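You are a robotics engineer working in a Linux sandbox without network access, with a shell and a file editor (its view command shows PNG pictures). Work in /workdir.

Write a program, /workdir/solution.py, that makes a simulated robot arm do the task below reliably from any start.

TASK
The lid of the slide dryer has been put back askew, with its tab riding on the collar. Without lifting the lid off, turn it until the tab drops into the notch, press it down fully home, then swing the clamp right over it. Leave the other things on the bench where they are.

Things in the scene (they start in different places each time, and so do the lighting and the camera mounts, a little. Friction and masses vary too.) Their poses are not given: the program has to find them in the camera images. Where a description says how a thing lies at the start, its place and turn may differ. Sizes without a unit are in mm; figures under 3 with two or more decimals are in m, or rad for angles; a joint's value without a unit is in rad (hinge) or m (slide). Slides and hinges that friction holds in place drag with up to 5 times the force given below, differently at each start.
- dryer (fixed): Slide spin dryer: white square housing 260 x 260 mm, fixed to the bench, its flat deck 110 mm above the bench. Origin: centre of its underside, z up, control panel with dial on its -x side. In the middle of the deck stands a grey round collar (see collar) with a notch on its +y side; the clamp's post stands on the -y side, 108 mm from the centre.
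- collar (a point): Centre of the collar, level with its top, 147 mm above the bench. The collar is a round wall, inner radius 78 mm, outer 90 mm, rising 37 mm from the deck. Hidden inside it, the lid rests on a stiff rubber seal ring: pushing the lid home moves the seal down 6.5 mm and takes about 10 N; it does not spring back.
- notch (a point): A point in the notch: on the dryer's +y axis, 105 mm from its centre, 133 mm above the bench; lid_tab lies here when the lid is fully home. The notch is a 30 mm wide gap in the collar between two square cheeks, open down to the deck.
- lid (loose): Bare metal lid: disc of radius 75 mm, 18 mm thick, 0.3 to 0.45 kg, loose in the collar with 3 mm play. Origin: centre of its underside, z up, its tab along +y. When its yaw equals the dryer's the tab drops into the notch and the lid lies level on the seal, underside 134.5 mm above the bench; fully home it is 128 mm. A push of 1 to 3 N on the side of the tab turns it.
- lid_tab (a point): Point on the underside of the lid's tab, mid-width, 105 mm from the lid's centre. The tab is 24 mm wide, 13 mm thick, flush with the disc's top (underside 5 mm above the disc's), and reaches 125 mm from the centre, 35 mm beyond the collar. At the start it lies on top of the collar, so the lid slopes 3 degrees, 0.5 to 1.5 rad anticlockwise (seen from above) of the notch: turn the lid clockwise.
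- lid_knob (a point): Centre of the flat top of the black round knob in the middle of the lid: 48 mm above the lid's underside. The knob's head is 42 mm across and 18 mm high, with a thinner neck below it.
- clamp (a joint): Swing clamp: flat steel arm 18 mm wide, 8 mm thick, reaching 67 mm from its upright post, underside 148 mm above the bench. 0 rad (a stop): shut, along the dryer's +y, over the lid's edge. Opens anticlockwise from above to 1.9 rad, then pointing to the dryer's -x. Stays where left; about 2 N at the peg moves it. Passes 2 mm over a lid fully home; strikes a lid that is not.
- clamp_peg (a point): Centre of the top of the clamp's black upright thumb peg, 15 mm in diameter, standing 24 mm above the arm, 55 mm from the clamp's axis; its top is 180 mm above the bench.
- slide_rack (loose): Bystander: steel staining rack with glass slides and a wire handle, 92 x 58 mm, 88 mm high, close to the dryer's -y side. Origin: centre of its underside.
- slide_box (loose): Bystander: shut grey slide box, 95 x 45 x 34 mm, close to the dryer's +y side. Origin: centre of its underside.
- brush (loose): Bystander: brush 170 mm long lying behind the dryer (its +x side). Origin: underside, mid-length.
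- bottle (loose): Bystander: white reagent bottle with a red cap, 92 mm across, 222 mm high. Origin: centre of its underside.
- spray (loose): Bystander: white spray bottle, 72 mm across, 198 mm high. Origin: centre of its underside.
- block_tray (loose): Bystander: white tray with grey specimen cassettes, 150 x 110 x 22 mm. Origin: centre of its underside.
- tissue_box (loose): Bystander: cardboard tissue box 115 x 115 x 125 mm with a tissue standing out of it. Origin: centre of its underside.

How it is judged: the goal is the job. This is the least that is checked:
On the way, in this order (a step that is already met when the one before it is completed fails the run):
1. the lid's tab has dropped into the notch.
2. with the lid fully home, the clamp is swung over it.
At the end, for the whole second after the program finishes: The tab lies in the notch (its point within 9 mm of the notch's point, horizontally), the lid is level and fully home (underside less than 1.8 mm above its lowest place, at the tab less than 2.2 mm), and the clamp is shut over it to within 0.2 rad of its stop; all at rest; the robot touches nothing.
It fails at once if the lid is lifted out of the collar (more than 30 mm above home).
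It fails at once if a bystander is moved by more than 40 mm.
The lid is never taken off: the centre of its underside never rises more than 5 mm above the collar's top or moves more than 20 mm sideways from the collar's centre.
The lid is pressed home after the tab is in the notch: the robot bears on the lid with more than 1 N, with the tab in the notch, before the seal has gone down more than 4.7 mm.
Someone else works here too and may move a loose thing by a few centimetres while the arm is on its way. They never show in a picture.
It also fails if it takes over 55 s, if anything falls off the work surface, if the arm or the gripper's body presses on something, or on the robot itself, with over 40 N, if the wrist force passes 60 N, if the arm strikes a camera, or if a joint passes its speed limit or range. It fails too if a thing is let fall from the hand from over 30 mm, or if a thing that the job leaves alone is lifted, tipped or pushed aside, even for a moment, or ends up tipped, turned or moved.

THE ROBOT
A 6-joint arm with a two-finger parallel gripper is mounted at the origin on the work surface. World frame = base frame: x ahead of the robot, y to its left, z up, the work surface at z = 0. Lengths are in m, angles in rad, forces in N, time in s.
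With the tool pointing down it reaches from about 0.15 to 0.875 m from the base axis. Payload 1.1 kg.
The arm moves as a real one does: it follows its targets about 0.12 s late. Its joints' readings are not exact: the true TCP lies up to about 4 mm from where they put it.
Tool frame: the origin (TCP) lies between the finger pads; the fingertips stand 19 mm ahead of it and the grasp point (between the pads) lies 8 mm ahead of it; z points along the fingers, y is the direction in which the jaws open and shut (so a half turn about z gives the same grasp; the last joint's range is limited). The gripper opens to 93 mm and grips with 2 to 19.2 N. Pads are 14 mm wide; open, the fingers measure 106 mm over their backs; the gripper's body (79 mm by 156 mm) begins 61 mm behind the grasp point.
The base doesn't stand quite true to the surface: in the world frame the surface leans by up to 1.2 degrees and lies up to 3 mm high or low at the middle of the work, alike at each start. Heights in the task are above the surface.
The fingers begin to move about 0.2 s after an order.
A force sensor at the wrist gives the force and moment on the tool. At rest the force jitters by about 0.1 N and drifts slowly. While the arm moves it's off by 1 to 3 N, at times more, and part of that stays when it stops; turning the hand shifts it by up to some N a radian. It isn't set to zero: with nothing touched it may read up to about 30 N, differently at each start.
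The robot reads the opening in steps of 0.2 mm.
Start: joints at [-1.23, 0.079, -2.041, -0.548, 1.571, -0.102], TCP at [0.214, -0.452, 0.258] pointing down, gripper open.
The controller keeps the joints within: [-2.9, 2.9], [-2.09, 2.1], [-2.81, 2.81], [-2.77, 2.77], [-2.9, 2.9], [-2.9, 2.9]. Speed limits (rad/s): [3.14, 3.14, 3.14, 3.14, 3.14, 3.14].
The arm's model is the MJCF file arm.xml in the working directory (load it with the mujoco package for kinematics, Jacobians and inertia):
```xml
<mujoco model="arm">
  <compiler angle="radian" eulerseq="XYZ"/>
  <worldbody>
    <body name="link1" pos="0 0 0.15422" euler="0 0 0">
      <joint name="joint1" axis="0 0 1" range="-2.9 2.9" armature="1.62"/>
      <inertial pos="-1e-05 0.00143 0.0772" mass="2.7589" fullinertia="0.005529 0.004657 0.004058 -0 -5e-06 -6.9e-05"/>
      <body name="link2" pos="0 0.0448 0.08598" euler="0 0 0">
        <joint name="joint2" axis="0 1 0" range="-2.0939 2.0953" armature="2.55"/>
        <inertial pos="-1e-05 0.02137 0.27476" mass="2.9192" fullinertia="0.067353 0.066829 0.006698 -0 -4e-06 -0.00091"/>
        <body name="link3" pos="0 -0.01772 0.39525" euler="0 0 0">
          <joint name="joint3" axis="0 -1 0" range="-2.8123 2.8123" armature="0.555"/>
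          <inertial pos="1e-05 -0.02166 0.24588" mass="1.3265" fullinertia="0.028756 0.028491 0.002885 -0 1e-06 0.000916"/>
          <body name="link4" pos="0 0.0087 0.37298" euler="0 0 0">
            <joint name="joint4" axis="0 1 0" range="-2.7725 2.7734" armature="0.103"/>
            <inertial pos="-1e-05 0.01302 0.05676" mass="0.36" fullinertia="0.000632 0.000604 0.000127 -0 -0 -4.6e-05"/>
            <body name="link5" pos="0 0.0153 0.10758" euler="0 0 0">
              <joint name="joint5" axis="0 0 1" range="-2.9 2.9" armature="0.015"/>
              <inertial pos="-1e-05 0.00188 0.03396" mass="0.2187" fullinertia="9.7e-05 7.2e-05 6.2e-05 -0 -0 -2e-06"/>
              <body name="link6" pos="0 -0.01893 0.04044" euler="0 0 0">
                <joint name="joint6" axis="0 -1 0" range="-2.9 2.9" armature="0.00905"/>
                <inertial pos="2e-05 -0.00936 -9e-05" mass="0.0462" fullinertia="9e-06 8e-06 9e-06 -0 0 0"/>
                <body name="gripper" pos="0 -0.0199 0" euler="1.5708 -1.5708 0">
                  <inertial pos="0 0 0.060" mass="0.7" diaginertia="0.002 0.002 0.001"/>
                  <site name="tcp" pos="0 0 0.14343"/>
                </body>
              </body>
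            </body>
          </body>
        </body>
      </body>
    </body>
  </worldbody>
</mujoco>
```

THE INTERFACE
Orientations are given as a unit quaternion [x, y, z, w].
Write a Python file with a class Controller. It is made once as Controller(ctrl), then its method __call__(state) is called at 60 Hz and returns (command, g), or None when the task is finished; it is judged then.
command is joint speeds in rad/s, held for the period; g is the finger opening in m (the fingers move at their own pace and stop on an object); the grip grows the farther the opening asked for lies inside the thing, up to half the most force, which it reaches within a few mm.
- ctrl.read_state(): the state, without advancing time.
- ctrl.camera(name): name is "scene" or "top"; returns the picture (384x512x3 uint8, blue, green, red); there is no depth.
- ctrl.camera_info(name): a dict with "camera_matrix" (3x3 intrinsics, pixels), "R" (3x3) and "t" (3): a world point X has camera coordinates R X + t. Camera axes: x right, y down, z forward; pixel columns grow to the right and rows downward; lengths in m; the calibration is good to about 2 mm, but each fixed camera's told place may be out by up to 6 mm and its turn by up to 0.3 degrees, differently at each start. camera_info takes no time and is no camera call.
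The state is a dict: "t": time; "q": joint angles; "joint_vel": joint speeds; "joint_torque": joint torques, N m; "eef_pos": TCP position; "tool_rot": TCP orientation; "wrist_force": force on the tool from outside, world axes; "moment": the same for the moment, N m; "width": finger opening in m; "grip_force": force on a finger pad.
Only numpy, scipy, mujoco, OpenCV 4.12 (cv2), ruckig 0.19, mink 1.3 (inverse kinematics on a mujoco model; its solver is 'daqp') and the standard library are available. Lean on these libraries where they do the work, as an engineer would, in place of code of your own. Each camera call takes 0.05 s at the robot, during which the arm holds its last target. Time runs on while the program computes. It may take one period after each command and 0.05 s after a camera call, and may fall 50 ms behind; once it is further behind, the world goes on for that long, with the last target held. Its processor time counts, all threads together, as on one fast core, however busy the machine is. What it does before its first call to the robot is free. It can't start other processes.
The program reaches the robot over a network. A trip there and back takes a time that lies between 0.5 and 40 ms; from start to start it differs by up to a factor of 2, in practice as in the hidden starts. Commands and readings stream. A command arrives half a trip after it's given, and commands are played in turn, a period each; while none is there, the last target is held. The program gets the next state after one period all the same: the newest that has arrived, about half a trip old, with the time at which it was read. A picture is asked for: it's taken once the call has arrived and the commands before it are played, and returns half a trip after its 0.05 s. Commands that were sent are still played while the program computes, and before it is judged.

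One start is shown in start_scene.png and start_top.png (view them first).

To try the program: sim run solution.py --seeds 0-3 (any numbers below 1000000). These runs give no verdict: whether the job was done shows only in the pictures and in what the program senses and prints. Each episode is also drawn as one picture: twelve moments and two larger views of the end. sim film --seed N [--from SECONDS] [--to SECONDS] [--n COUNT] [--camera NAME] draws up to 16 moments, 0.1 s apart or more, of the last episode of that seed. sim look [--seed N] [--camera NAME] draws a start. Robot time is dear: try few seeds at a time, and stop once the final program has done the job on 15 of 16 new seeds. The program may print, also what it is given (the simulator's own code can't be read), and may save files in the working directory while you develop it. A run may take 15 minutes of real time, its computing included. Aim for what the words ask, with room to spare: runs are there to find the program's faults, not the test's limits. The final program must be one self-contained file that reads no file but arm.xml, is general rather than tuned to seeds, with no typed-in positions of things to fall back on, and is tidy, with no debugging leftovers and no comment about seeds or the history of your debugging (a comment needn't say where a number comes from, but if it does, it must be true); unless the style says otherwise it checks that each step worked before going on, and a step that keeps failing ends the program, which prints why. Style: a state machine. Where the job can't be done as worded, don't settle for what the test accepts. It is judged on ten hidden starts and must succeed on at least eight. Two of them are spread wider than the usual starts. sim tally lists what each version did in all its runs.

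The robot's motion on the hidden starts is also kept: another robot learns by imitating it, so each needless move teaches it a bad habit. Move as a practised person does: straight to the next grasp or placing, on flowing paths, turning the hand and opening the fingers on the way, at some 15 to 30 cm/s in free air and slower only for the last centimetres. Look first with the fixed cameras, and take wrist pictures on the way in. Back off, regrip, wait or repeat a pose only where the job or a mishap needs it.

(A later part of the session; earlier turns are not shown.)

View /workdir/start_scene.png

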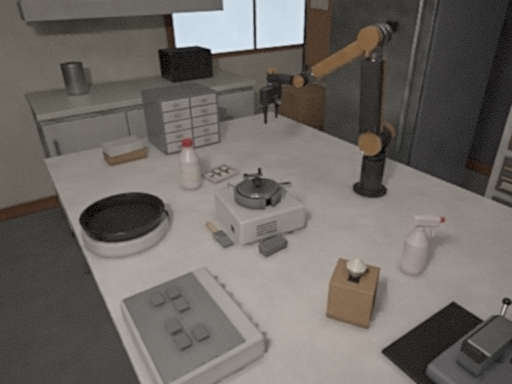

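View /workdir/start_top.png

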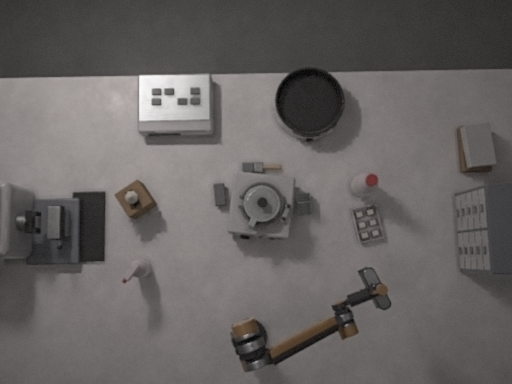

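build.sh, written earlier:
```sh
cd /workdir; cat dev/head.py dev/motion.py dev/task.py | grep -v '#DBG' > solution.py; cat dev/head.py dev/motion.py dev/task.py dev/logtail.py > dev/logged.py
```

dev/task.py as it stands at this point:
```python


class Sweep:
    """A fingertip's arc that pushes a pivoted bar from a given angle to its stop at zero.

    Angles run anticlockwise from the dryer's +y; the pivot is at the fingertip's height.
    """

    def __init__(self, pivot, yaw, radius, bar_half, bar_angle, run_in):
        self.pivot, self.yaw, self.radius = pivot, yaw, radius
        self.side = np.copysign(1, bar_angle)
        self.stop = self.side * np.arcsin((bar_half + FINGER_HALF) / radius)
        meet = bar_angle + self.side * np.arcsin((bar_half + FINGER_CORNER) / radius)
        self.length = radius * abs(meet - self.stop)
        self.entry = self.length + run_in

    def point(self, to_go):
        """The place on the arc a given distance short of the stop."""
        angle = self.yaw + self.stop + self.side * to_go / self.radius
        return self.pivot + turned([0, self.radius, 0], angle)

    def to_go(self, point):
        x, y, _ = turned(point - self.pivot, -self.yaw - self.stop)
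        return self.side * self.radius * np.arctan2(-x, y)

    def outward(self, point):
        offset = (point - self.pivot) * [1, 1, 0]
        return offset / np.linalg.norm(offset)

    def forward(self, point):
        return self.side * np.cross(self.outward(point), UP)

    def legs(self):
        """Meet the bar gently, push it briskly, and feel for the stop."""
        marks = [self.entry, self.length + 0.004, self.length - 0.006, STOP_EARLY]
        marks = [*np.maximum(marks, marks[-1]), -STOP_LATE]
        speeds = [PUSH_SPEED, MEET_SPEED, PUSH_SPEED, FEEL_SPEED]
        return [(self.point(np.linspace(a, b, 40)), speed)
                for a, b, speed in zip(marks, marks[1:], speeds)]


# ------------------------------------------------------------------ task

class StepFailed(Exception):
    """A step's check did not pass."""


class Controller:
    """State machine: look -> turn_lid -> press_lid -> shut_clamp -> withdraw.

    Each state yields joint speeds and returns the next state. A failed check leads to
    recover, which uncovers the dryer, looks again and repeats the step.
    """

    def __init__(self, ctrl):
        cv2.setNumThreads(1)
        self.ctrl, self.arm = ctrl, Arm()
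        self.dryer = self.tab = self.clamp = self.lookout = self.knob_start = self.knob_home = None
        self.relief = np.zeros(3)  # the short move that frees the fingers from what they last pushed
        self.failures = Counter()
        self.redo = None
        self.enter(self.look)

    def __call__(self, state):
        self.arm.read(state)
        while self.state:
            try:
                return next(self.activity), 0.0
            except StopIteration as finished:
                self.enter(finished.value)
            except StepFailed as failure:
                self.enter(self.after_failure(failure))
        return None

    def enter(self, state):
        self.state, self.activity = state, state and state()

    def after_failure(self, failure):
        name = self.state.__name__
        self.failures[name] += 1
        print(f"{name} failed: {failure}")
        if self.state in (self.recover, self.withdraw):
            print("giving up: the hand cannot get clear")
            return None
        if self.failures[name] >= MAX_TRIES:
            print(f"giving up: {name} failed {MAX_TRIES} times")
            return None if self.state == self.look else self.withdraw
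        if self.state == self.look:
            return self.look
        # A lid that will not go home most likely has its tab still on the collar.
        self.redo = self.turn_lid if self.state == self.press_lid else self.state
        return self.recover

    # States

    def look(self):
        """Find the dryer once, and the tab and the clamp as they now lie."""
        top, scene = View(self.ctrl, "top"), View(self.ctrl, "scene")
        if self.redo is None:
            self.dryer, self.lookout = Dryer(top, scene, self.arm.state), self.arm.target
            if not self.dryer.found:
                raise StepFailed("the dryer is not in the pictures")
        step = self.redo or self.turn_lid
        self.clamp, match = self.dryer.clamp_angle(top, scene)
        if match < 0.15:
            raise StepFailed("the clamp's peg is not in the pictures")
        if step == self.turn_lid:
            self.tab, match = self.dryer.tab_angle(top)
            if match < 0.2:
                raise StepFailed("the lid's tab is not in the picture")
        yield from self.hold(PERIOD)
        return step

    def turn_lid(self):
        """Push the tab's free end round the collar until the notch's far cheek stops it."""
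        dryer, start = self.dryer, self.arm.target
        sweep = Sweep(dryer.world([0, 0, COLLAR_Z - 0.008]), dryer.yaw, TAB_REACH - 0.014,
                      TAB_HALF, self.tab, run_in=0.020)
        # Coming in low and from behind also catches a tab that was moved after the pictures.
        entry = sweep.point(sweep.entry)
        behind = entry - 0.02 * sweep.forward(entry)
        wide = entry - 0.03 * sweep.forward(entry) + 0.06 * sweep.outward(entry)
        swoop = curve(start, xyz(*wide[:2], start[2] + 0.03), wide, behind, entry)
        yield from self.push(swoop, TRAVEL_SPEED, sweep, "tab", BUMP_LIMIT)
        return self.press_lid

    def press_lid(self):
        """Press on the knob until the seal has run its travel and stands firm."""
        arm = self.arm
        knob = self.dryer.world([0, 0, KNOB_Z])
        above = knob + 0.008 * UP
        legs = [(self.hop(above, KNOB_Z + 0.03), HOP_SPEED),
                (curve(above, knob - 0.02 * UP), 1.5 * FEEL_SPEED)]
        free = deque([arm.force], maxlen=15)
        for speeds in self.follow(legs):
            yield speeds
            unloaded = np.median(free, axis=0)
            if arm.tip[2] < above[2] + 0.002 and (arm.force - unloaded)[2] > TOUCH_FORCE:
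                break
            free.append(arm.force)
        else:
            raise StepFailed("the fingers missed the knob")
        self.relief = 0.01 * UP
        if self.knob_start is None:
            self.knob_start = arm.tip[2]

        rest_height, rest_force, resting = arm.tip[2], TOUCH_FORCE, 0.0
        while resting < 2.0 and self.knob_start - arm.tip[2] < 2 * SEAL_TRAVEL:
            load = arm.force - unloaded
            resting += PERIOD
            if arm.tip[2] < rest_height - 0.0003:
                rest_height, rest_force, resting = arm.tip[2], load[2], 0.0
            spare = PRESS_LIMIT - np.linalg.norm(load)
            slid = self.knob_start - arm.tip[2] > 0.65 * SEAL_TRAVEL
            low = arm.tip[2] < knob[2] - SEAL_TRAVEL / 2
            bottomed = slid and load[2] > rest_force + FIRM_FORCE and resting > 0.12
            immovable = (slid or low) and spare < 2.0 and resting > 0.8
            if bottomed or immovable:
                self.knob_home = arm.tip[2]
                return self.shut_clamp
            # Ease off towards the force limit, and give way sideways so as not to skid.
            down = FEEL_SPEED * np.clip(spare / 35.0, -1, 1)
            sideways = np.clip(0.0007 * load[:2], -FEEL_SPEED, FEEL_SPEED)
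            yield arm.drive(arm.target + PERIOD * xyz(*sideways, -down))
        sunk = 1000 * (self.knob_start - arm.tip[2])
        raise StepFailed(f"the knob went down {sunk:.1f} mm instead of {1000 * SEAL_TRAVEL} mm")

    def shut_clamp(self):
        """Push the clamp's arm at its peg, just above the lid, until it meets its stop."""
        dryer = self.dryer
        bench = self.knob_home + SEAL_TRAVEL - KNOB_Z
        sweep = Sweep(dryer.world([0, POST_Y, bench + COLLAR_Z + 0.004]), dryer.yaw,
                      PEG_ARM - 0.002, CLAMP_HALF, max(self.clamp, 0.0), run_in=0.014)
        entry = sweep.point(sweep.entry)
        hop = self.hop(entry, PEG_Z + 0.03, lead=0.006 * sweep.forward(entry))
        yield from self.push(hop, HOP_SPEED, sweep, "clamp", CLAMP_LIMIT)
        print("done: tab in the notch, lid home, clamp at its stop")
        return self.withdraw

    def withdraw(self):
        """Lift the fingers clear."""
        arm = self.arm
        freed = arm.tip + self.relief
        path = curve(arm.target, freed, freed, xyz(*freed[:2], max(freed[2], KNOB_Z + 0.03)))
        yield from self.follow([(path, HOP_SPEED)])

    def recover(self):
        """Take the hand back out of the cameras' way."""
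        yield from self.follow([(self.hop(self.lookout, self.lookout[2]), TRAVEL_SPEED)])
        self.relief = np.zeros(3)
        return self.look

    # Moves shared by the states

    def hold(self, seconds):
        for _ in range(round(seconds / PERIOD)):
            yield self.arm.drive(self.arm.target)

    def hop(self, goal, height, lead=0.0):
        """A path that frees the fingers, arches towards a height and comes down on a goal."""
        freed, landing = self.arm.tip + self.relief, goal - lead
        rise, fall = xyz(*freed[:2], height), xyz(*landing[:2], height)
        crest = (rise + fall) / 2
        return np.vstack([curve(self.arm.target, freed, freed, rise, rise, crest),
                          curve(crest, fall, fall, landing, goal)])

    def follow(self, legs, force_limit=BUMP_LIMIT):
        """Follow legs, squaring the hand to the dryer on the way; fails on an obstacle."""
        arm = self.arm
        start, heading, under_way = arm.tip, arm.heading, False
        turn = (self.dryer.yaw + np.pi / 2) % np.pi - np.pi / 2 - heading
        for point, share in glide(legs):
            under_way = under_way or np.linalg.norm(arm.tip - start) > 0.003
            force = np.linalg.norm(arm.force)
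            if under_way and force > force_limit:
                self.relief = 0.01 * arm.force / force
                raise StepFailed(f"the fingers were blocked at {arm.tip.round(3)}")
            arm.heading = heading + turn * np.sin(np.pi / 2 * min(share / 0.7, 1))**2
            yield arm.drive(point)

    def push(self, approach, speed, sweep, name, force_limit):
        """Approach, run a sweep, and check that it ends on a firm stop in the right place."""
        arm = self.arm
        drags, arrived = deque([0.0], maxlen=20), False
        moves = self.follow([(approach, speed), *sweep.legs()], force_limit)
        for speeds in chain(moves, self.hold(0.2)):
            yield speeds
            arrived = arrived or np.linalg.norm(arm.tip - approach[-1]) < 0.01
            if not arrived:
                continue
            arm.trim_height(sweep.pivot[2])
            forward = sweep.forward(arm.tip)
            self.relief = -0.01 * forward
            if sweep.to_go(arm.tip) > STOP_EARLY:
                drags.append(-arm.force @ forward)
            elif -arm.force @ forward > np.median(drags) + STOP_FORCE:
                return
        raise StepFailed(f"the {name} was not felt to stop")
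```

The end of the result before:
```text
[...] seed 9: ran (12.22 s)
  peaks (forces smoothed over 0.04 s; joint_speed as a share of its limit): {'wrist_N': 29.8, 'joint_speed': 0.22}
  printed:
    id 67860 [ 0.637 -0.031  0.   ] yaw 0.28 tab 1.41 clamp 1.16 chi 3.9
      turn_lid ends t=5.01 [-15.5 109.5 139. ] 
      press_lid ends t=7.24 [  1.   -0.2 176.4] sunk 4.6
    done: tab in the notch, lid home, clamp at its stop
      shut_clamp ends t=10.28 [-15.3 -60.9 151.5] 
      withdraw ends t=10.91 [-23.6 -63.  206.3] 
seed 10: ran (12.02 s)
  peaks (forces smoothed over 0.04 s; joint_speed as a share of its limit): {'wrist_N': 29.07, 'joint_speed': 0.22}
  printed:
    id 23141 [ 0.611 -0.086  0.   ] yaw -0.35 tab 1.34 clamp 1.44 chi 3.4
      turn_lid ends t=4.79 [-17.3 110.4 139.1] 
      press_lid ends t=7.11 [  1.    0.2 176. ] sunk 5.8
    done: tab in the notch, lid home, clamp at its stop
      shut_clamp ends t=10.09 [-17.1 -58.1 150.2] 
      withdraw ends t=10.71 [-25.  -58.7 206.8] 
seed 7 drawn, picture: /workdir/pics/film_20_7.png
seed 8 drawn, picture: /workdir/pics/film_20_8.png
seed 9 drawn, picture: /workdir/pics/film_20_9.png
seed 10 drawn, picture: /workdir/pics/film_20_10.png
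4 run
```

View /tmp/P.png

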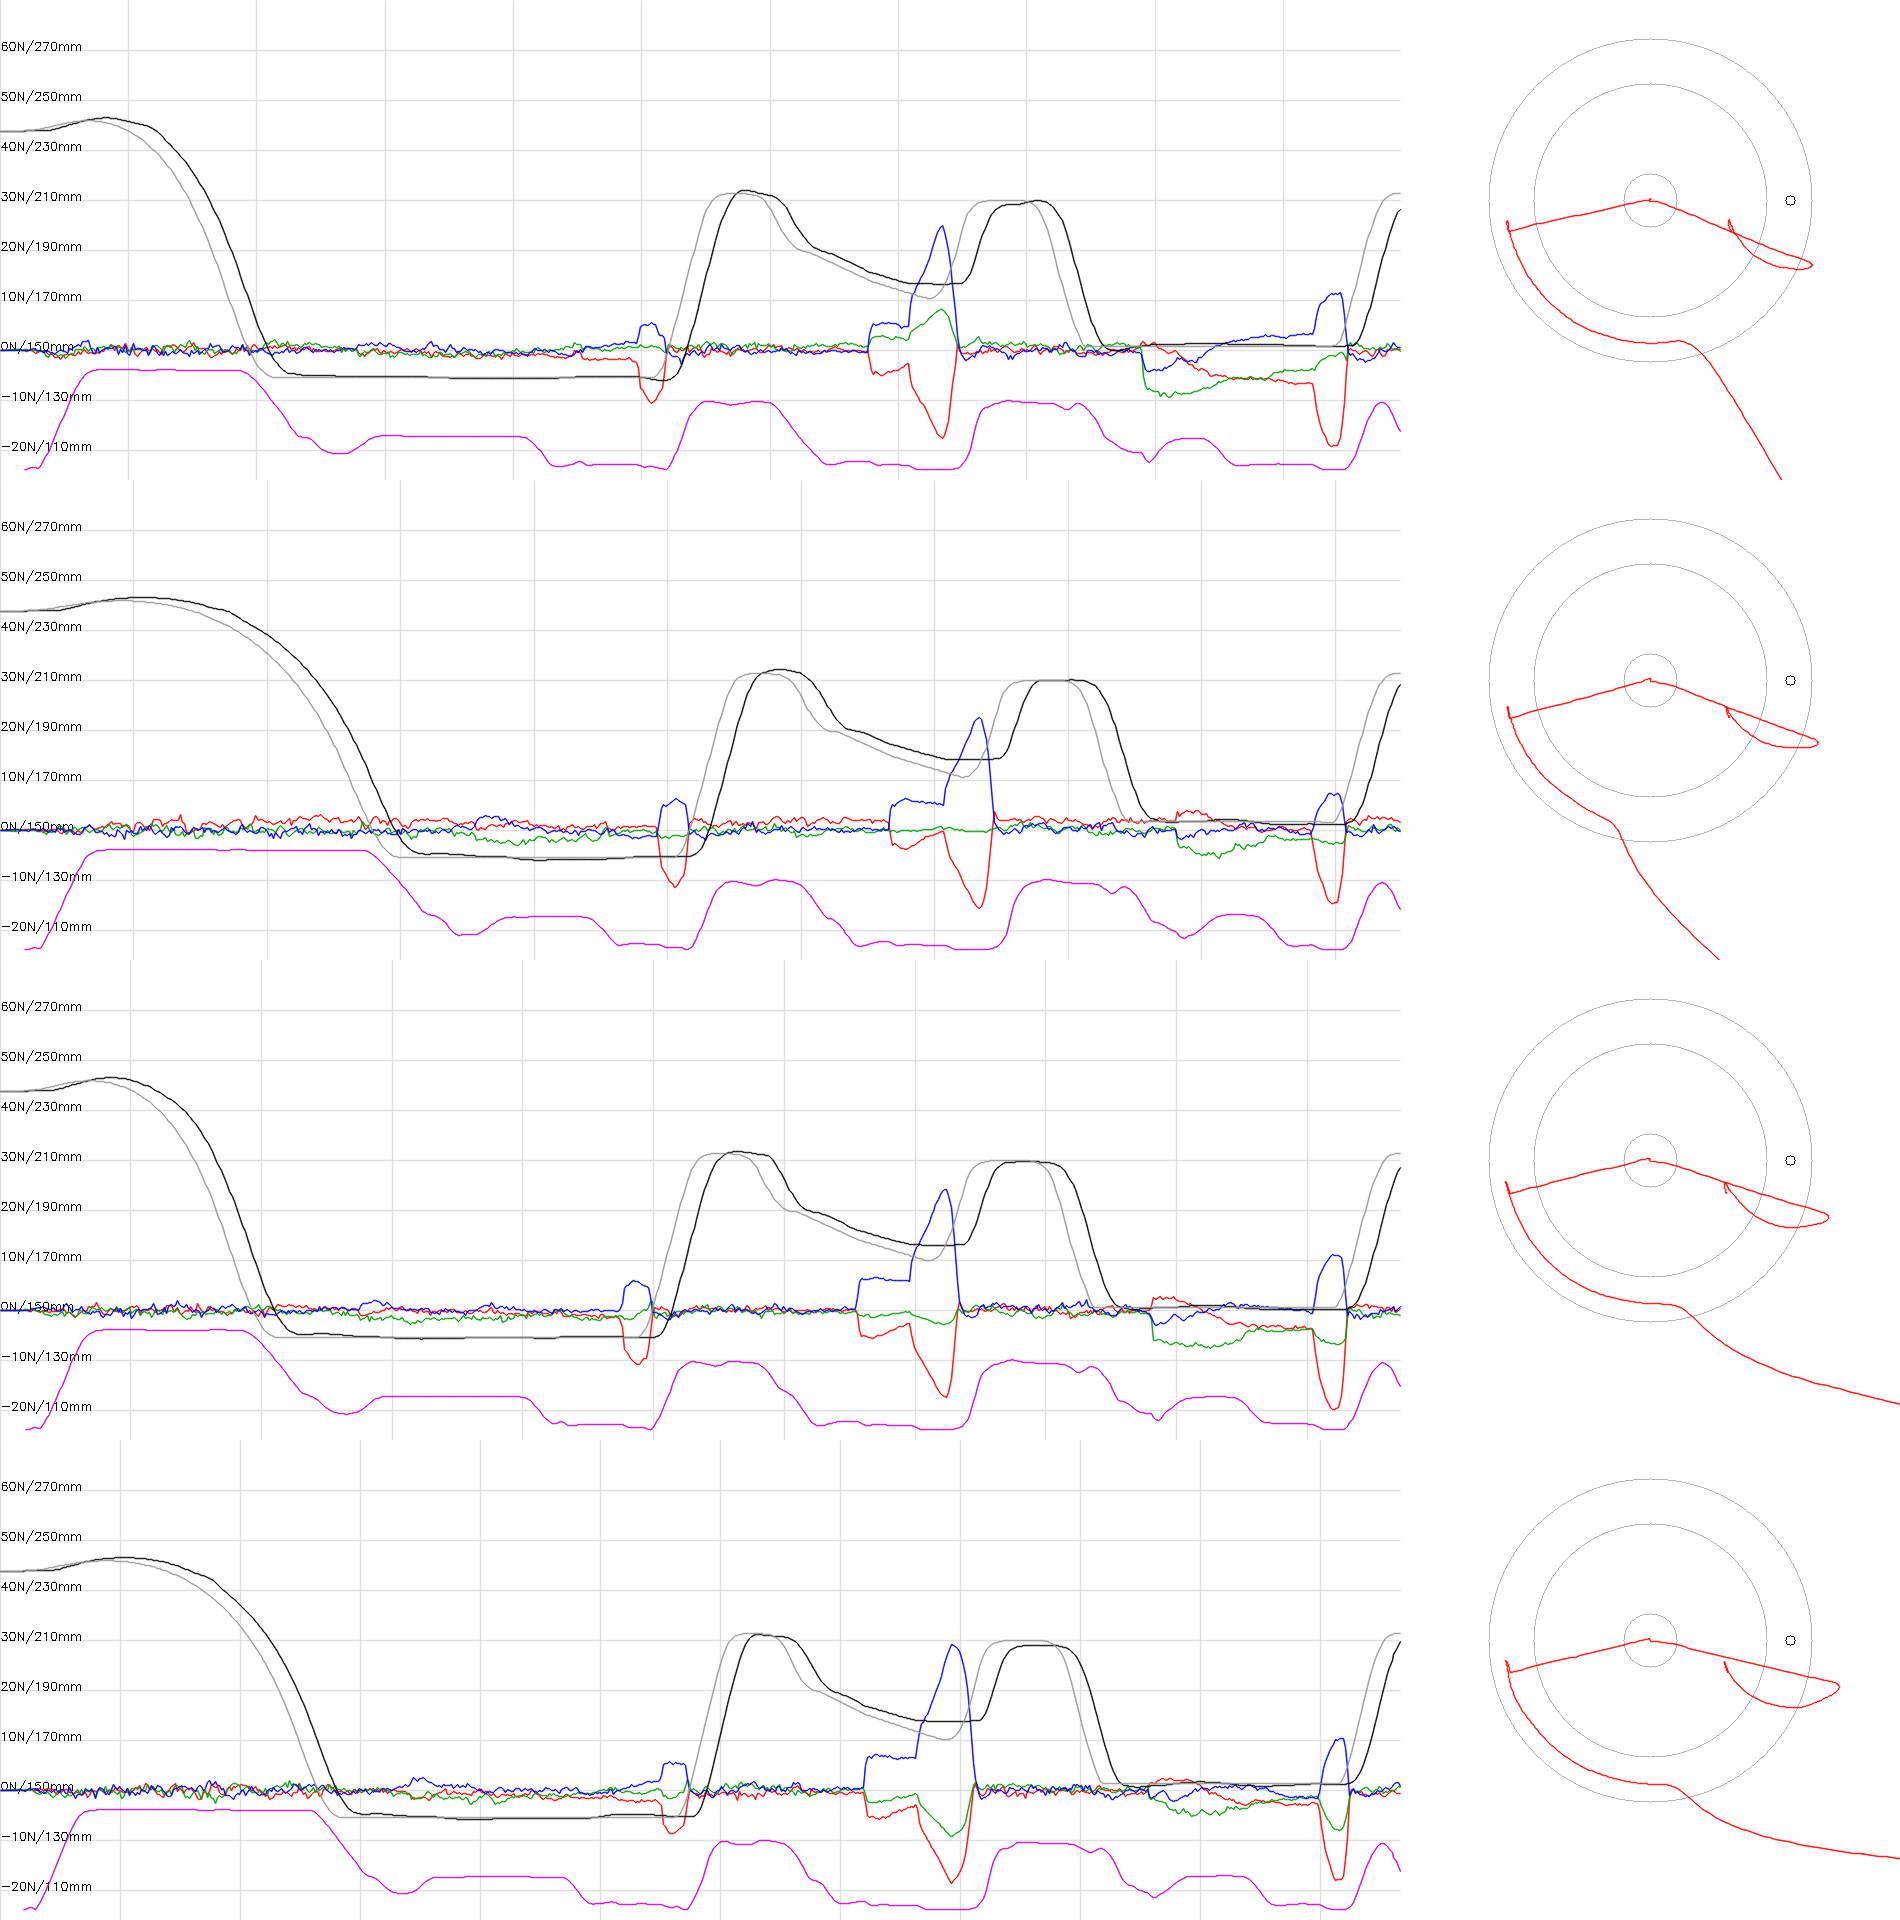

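```bash
cd /workdir; python - <<'E'
s=open('dev/task.py').read()
a=s.index('        rest_height, rest_force, resting = arm.tip[2], TOUCH'); b=s.index('            if bottomed or')
s=s[:a]+'''        # The seal may already have given a little under the lid's drop.
        sunk, rest_height, rest_force, resting = 0.0, arm.tip[2], TOUCH_FORCE, 0.0
        while resting < 2.0 and sunk < 2 * SEAL_TRAVEL:
            load, sunk = arm.force - unloaded, self.knob_start - arm.tip[2]
            spare = PRESS_LIMIT - np.linalg.norm(load)
            resting += PERIOD
            if arm.tip[2] < rest_height - 0.0003:
                rest_height, rest_force, resting = arm.tip[2], load[2], 0.0
            low = arm.tip[2] < knob[2] - SEAL_TRAVEL / 2
            slid = sunk > (0.35 if low else 0.65) * SEAL_TRAVEL
            bottomed = slid and load[2] > rest_force + FIRM_FORCE and resting > 0.12
            immovable = (slid or low) and spare < 2.0 and resting > 0.8
'''+s[b:]
s=s.replace('''        sunk = 1000 * (self.knob_start - arm.tip[2])
        raise StepFailed(f"the knob went down {sunk:.1f} mm instead of {1000 * SEAL_TRAVEL} mm")''','''        raise StepFailed(f"the lid is not home after going down {1000 * sunk:.1f} mm")''')
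open('dev/task.py','w').write(s)
E
sh dev/build.sh; python dev/pt.py data/r{39802,67860,23141,63512,83831,35362,38123}.pkl
cat dev/logged.py - > dev/fault.py <<'E'
_S=Sweep; _n=Counter()
class Sweep(_S):
    def __init__(s,pivot,yaw,radius,half,ang,run_in):
        _n[half]+=1
        if _n[half]==1: yaw+=.45; ang-=.45   # first push of each bar ends short
        super().__init__(pivot,yaw,radius,half,ang,run_in)
FIRM_FORCE=99  # press up to the force limit
E
sim run dev/fault.py --seeds 6
```

View /tmp/O.png

```text
r39802.pkl 0.10s [0.646 0.497 0.228] [0.627 0.237 0.   ] d [15. 21.] yaw 0.283 (1.81/0.94) clamp 1.26 (0.62) tab 0.90 (0.73/0.33)
     chi 19.8 [(array([ 0.5, -0.2]), 0.35), (array([-0.7,  0.7]), 0.62), (array([-0.3, -0.7]), 0.65)]
r67860.pkl 0.08s [0.703 0.402 0.372] [ 0.637 -0.031  0.   ] d [-6.  7.] yaw 0.278 (1.83/0.86) clamp 1.16 (0.58) tab 1.41 (0.64/0.32)
     chi 3.9 [(array([-1.3, -1.7]), 0.35), (array([0.7, 1. ]), 0.71), (array([0.5, 1.2]), 0.69)]
r23141.pkl 0.07s [0.657 0.432 0.409] [ 0.611 -0.086  0.   ] d [5. 9.] yaw -0.352 (2.24/1.05) clamp 1.44 (0.59) tab 1.34 (0.60/0.13)
     chi 3.4 [(array([-1.2,  0.3]), 0.32), (array([0.8, 1.2]), 0.68), (array([0.7, 0.5]), 0.68)]
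r63512.pkl 0.06s [0.591 0.549 0.436] [0.597 0.178 0.   ] d [-6.  5.] yaw -0.272 (2.39/0.99) clamp 1.68 (0.60) tab 1.31 (0.75/0.33)
     chi 3.9 [(array([ 1. , -0.7]), 0.33), (array([ 1.8, -0.3]), 0.62), (array([ 1.3, -1. ]), 0.56)]
r83831.pkl 0.05s [0.61  0.481 0.443] [ 0.553 -0.034  0.   ] d [-11.  -2.] yaw -0.487 (2.65/1.18) clamp 1.54 (0.68) tab 1.22 (0.64/0.22)
     chi 4.6 [(array([-1., -1.]), 0.33), (array([ 1.5, -1.5]), 0.68), (array([ 1.2, -1. ]), 0.69)]
r35362.pkl 0.05s [0.667 0.455 0.444] [0.647 0.022 0.   ] d [18.  0.] yaw 0.443 (1.73/1.08) clamp 1.49 (0.67) tab 0.91 (0.63/0.39)
     chi 9.8 [(array([-4. ,  1.3]), 0.36), (array([-0.3,  1.3]), 0.76), (array([-0.5,  1.5]), 0.72)]
r38123.pkl 0.05s [0.64  0.403 0.452] [0.595 0.03  0.   ] d [ 1. 18.] yaw -0.407 (2.47/1.17) clamp 1.38 (0.61) tab 0.55 (0.54/0.25)
     chi 6.0 [(array([-0.5, -2.2]), 0.33), (array([1.2, 1.8]), 0.73), (array([0.8, 1.8]), 0.69)]
seed 6: ran (43.19 s)
  peaks (forces smoothed over 0.04 s; joint_speed as a share of its limit): {'wrist_N': 48.11, 'joint_speed': 0.23}
  printed:
    id 10480 [ 0.654 -0.051  0.   ] yaw -0.12 tab 0.82 clamp 1.62 chi 5.7
    turn_lid failed: the tab was not felt to stop
      turn_lid ends t=4.88 [-52.8  97.2 139.2] 
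      recover ends t=7.58 [-387.5 -444.4  238.2] 
    id 10480 [ 0.654 -0.051  0.   ] yaw -0.12 tab 0.30 clamp 1.62 chi 5.7
      turn_lid ends t=11.85 [-15.6 109.9 139. ] 
    press_lid failed: the lid is not home after going down 6.4 mm
      press_lid ends t=17.72 [  0.9   0.  176.1] sunk 6.4
      recover ends t=20.30 [-387.4 -444.9  236.6] 
    id 10480 [ 0.654 -0.051  0.   ] yaw -0.12 tab 0.00 clamp 1.61 chi 5.7
      turn_lid ends t=24.23 [-15.  110.  138.6] 
    press_lid failed: the lid is not home after going down 6.4 mm
      press_lid ends t=29.29 [  0.8   0.  176.1] sunk 6.4
      recover ends t=31.86 [-386.8 -444.2  236.4] 
    id 10480 [ 0.654 -0.051  0.   ] yaw -0.12 tab 0.00 clamp 1.62 chi 5.7
      turn_lid ends t=35.78 [-15.  110.  138.6] 
    press_lid failed: the lid is not home after going down 6.4 mm
    giving up: press_lid failed 3 times
      press_lid ends t=41.27 [  0.8   0.  176.1] sunk 6.4
      withdraw ends t=41.88 [  1.1   0.  205.4] 
seed 6 drawn, picture: /workdir/pics/film_21_6.png
1 run
```

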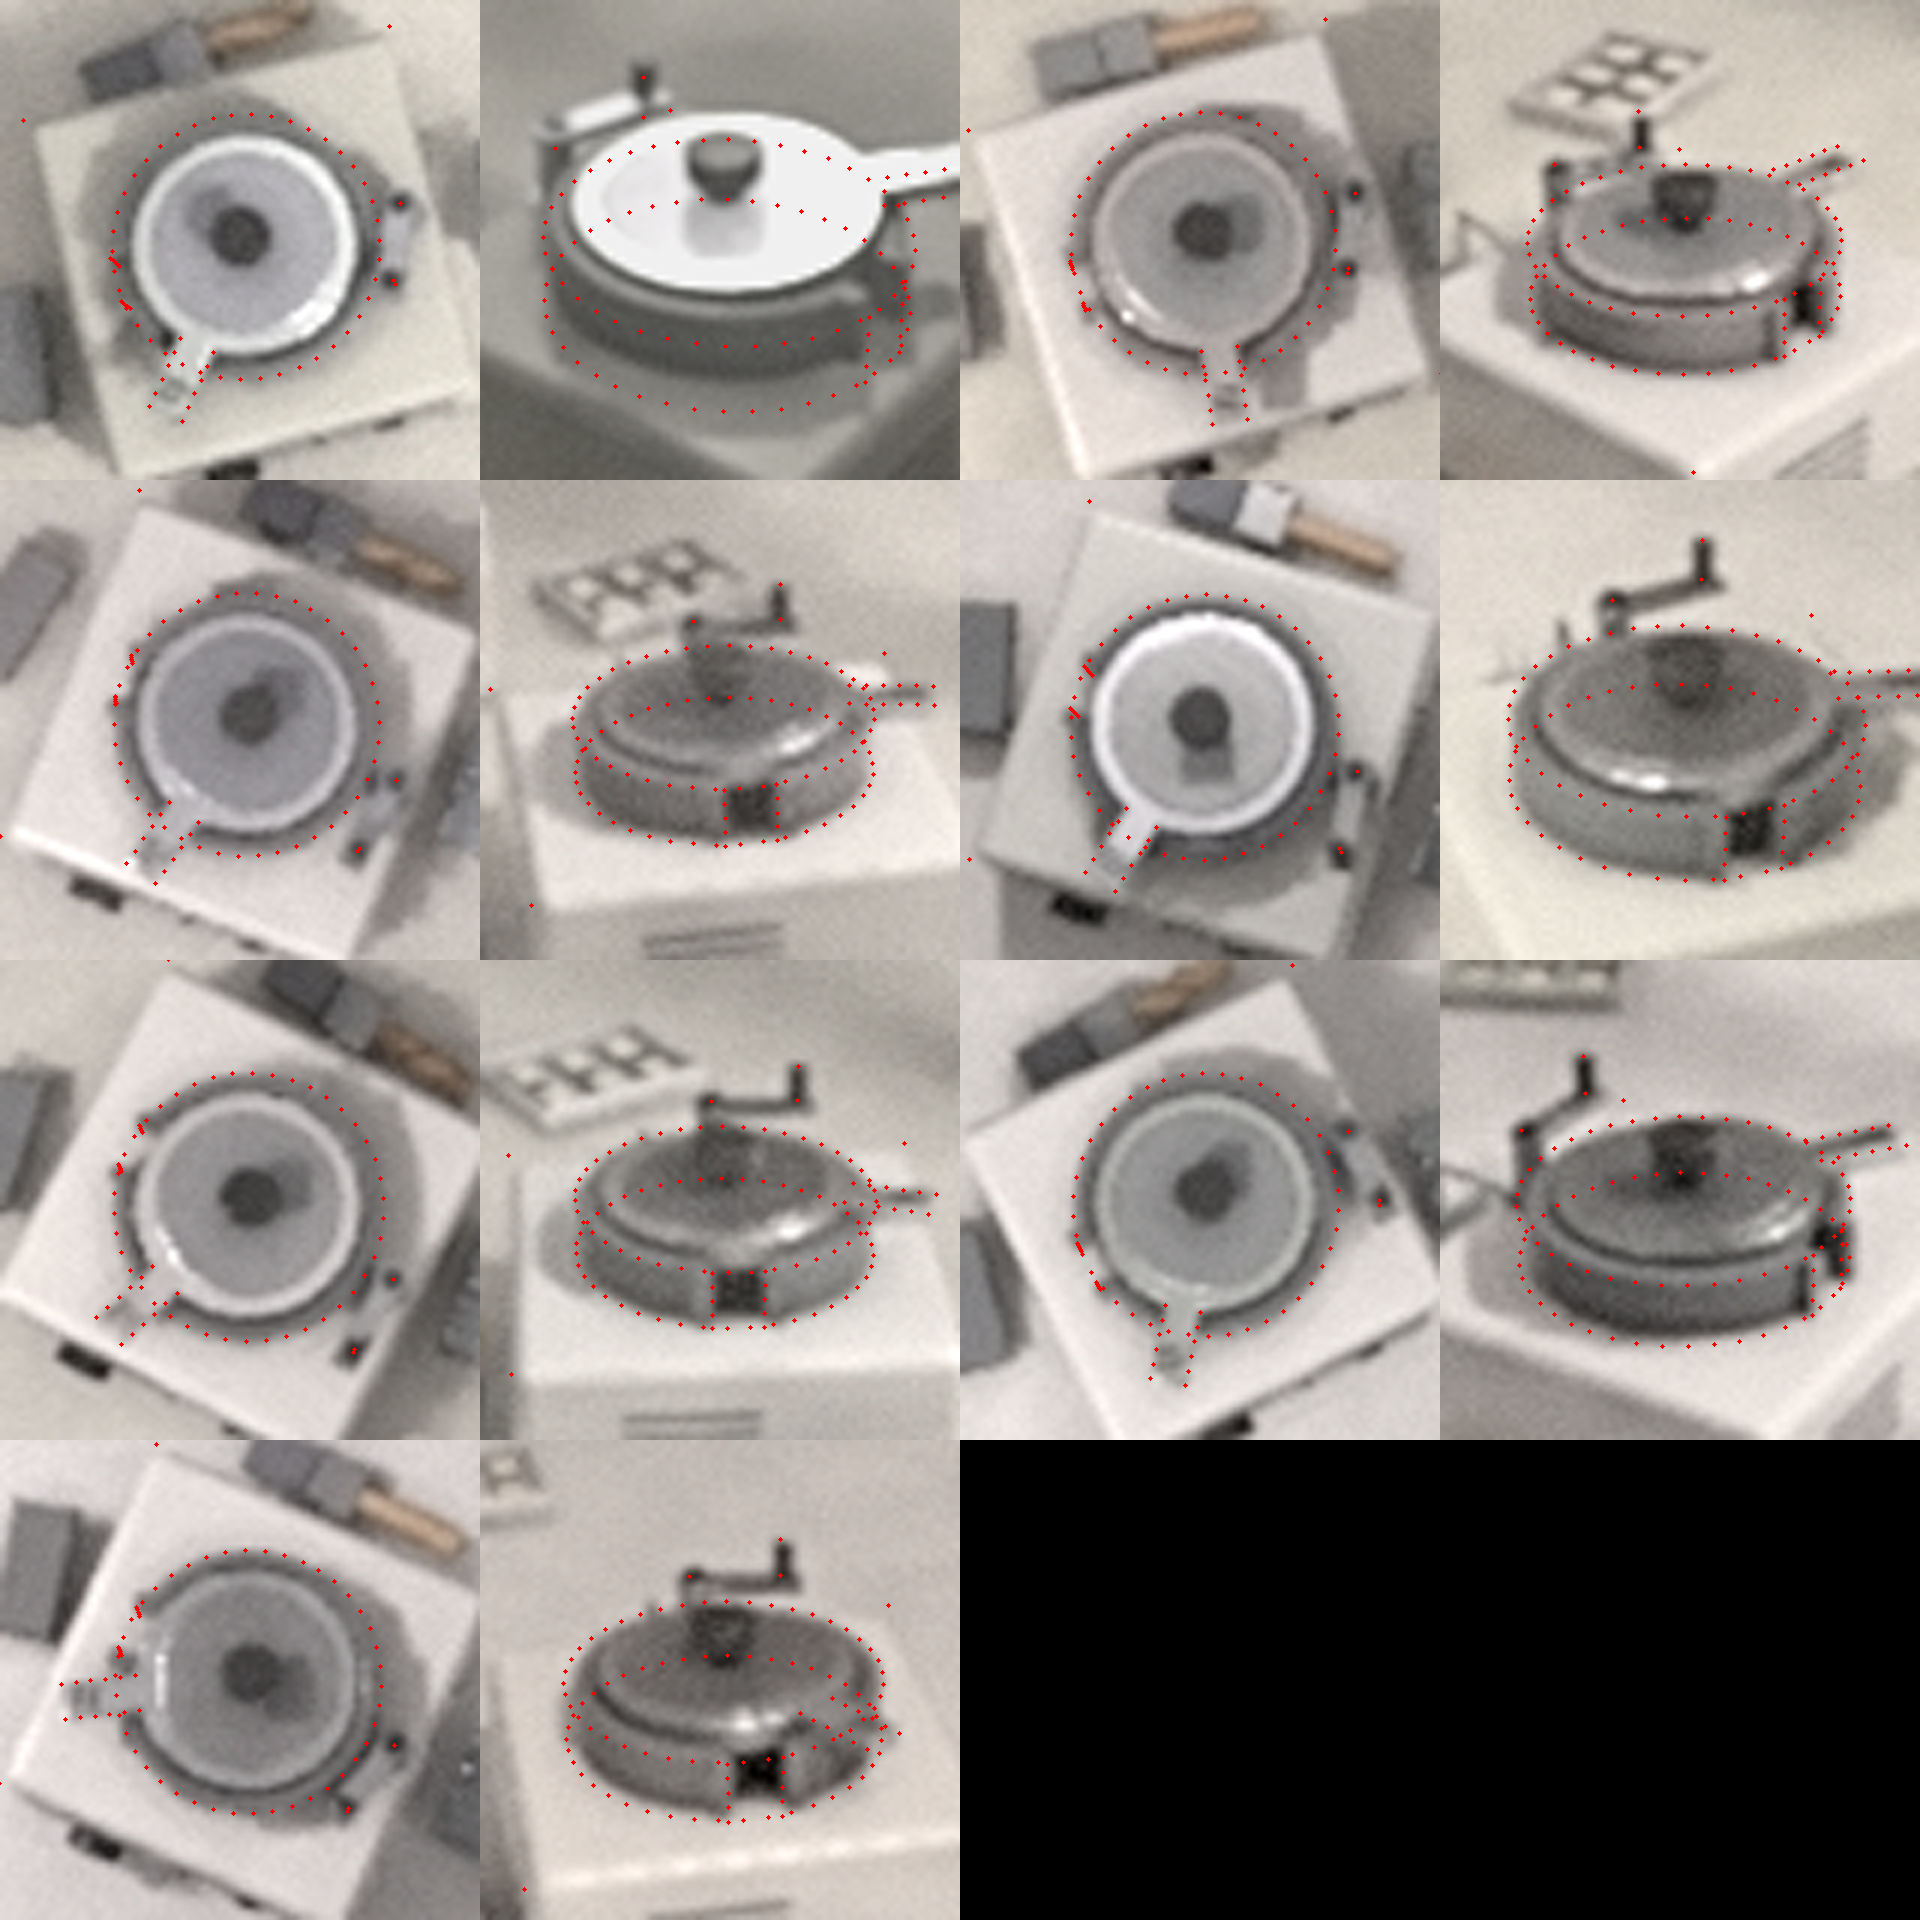

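```bash
cd /workdir; mkdir -p data/look; for s in $(seq 20 59); do for c in top scene; do f=$(sim look --seed $s --camera $c | sed 's/picture: //'); cp $f data/look/${c}_$s.png; done; done; python - <<'E'
import cv2,numpy as np
for c,(y,x) in (('top',(135,190)),('scene',(135,190))):
    O=[]
    for s in range(20,60):
        im=cv2.imread(f'data/look/{c}_{s}.png')[y-15:y+135,x-15:x+135]; im=cv2.resize(cv2.convertScaleAbs(im,alpha=1.3),(245,245),interpolation=cv2.INTER_CUBIC); cv2.putText(im,str(s),(2,16),0,.6,(0,0,255),2); O.append(im)
    cv2.imwrite(f'/tmp/L{c}.png',np.vstack([np.hstack(O[i:i+8]) for i in range(0,40,8)]))
E
```

View /tmp/Ltop.png

View /tmp/Lscene.png

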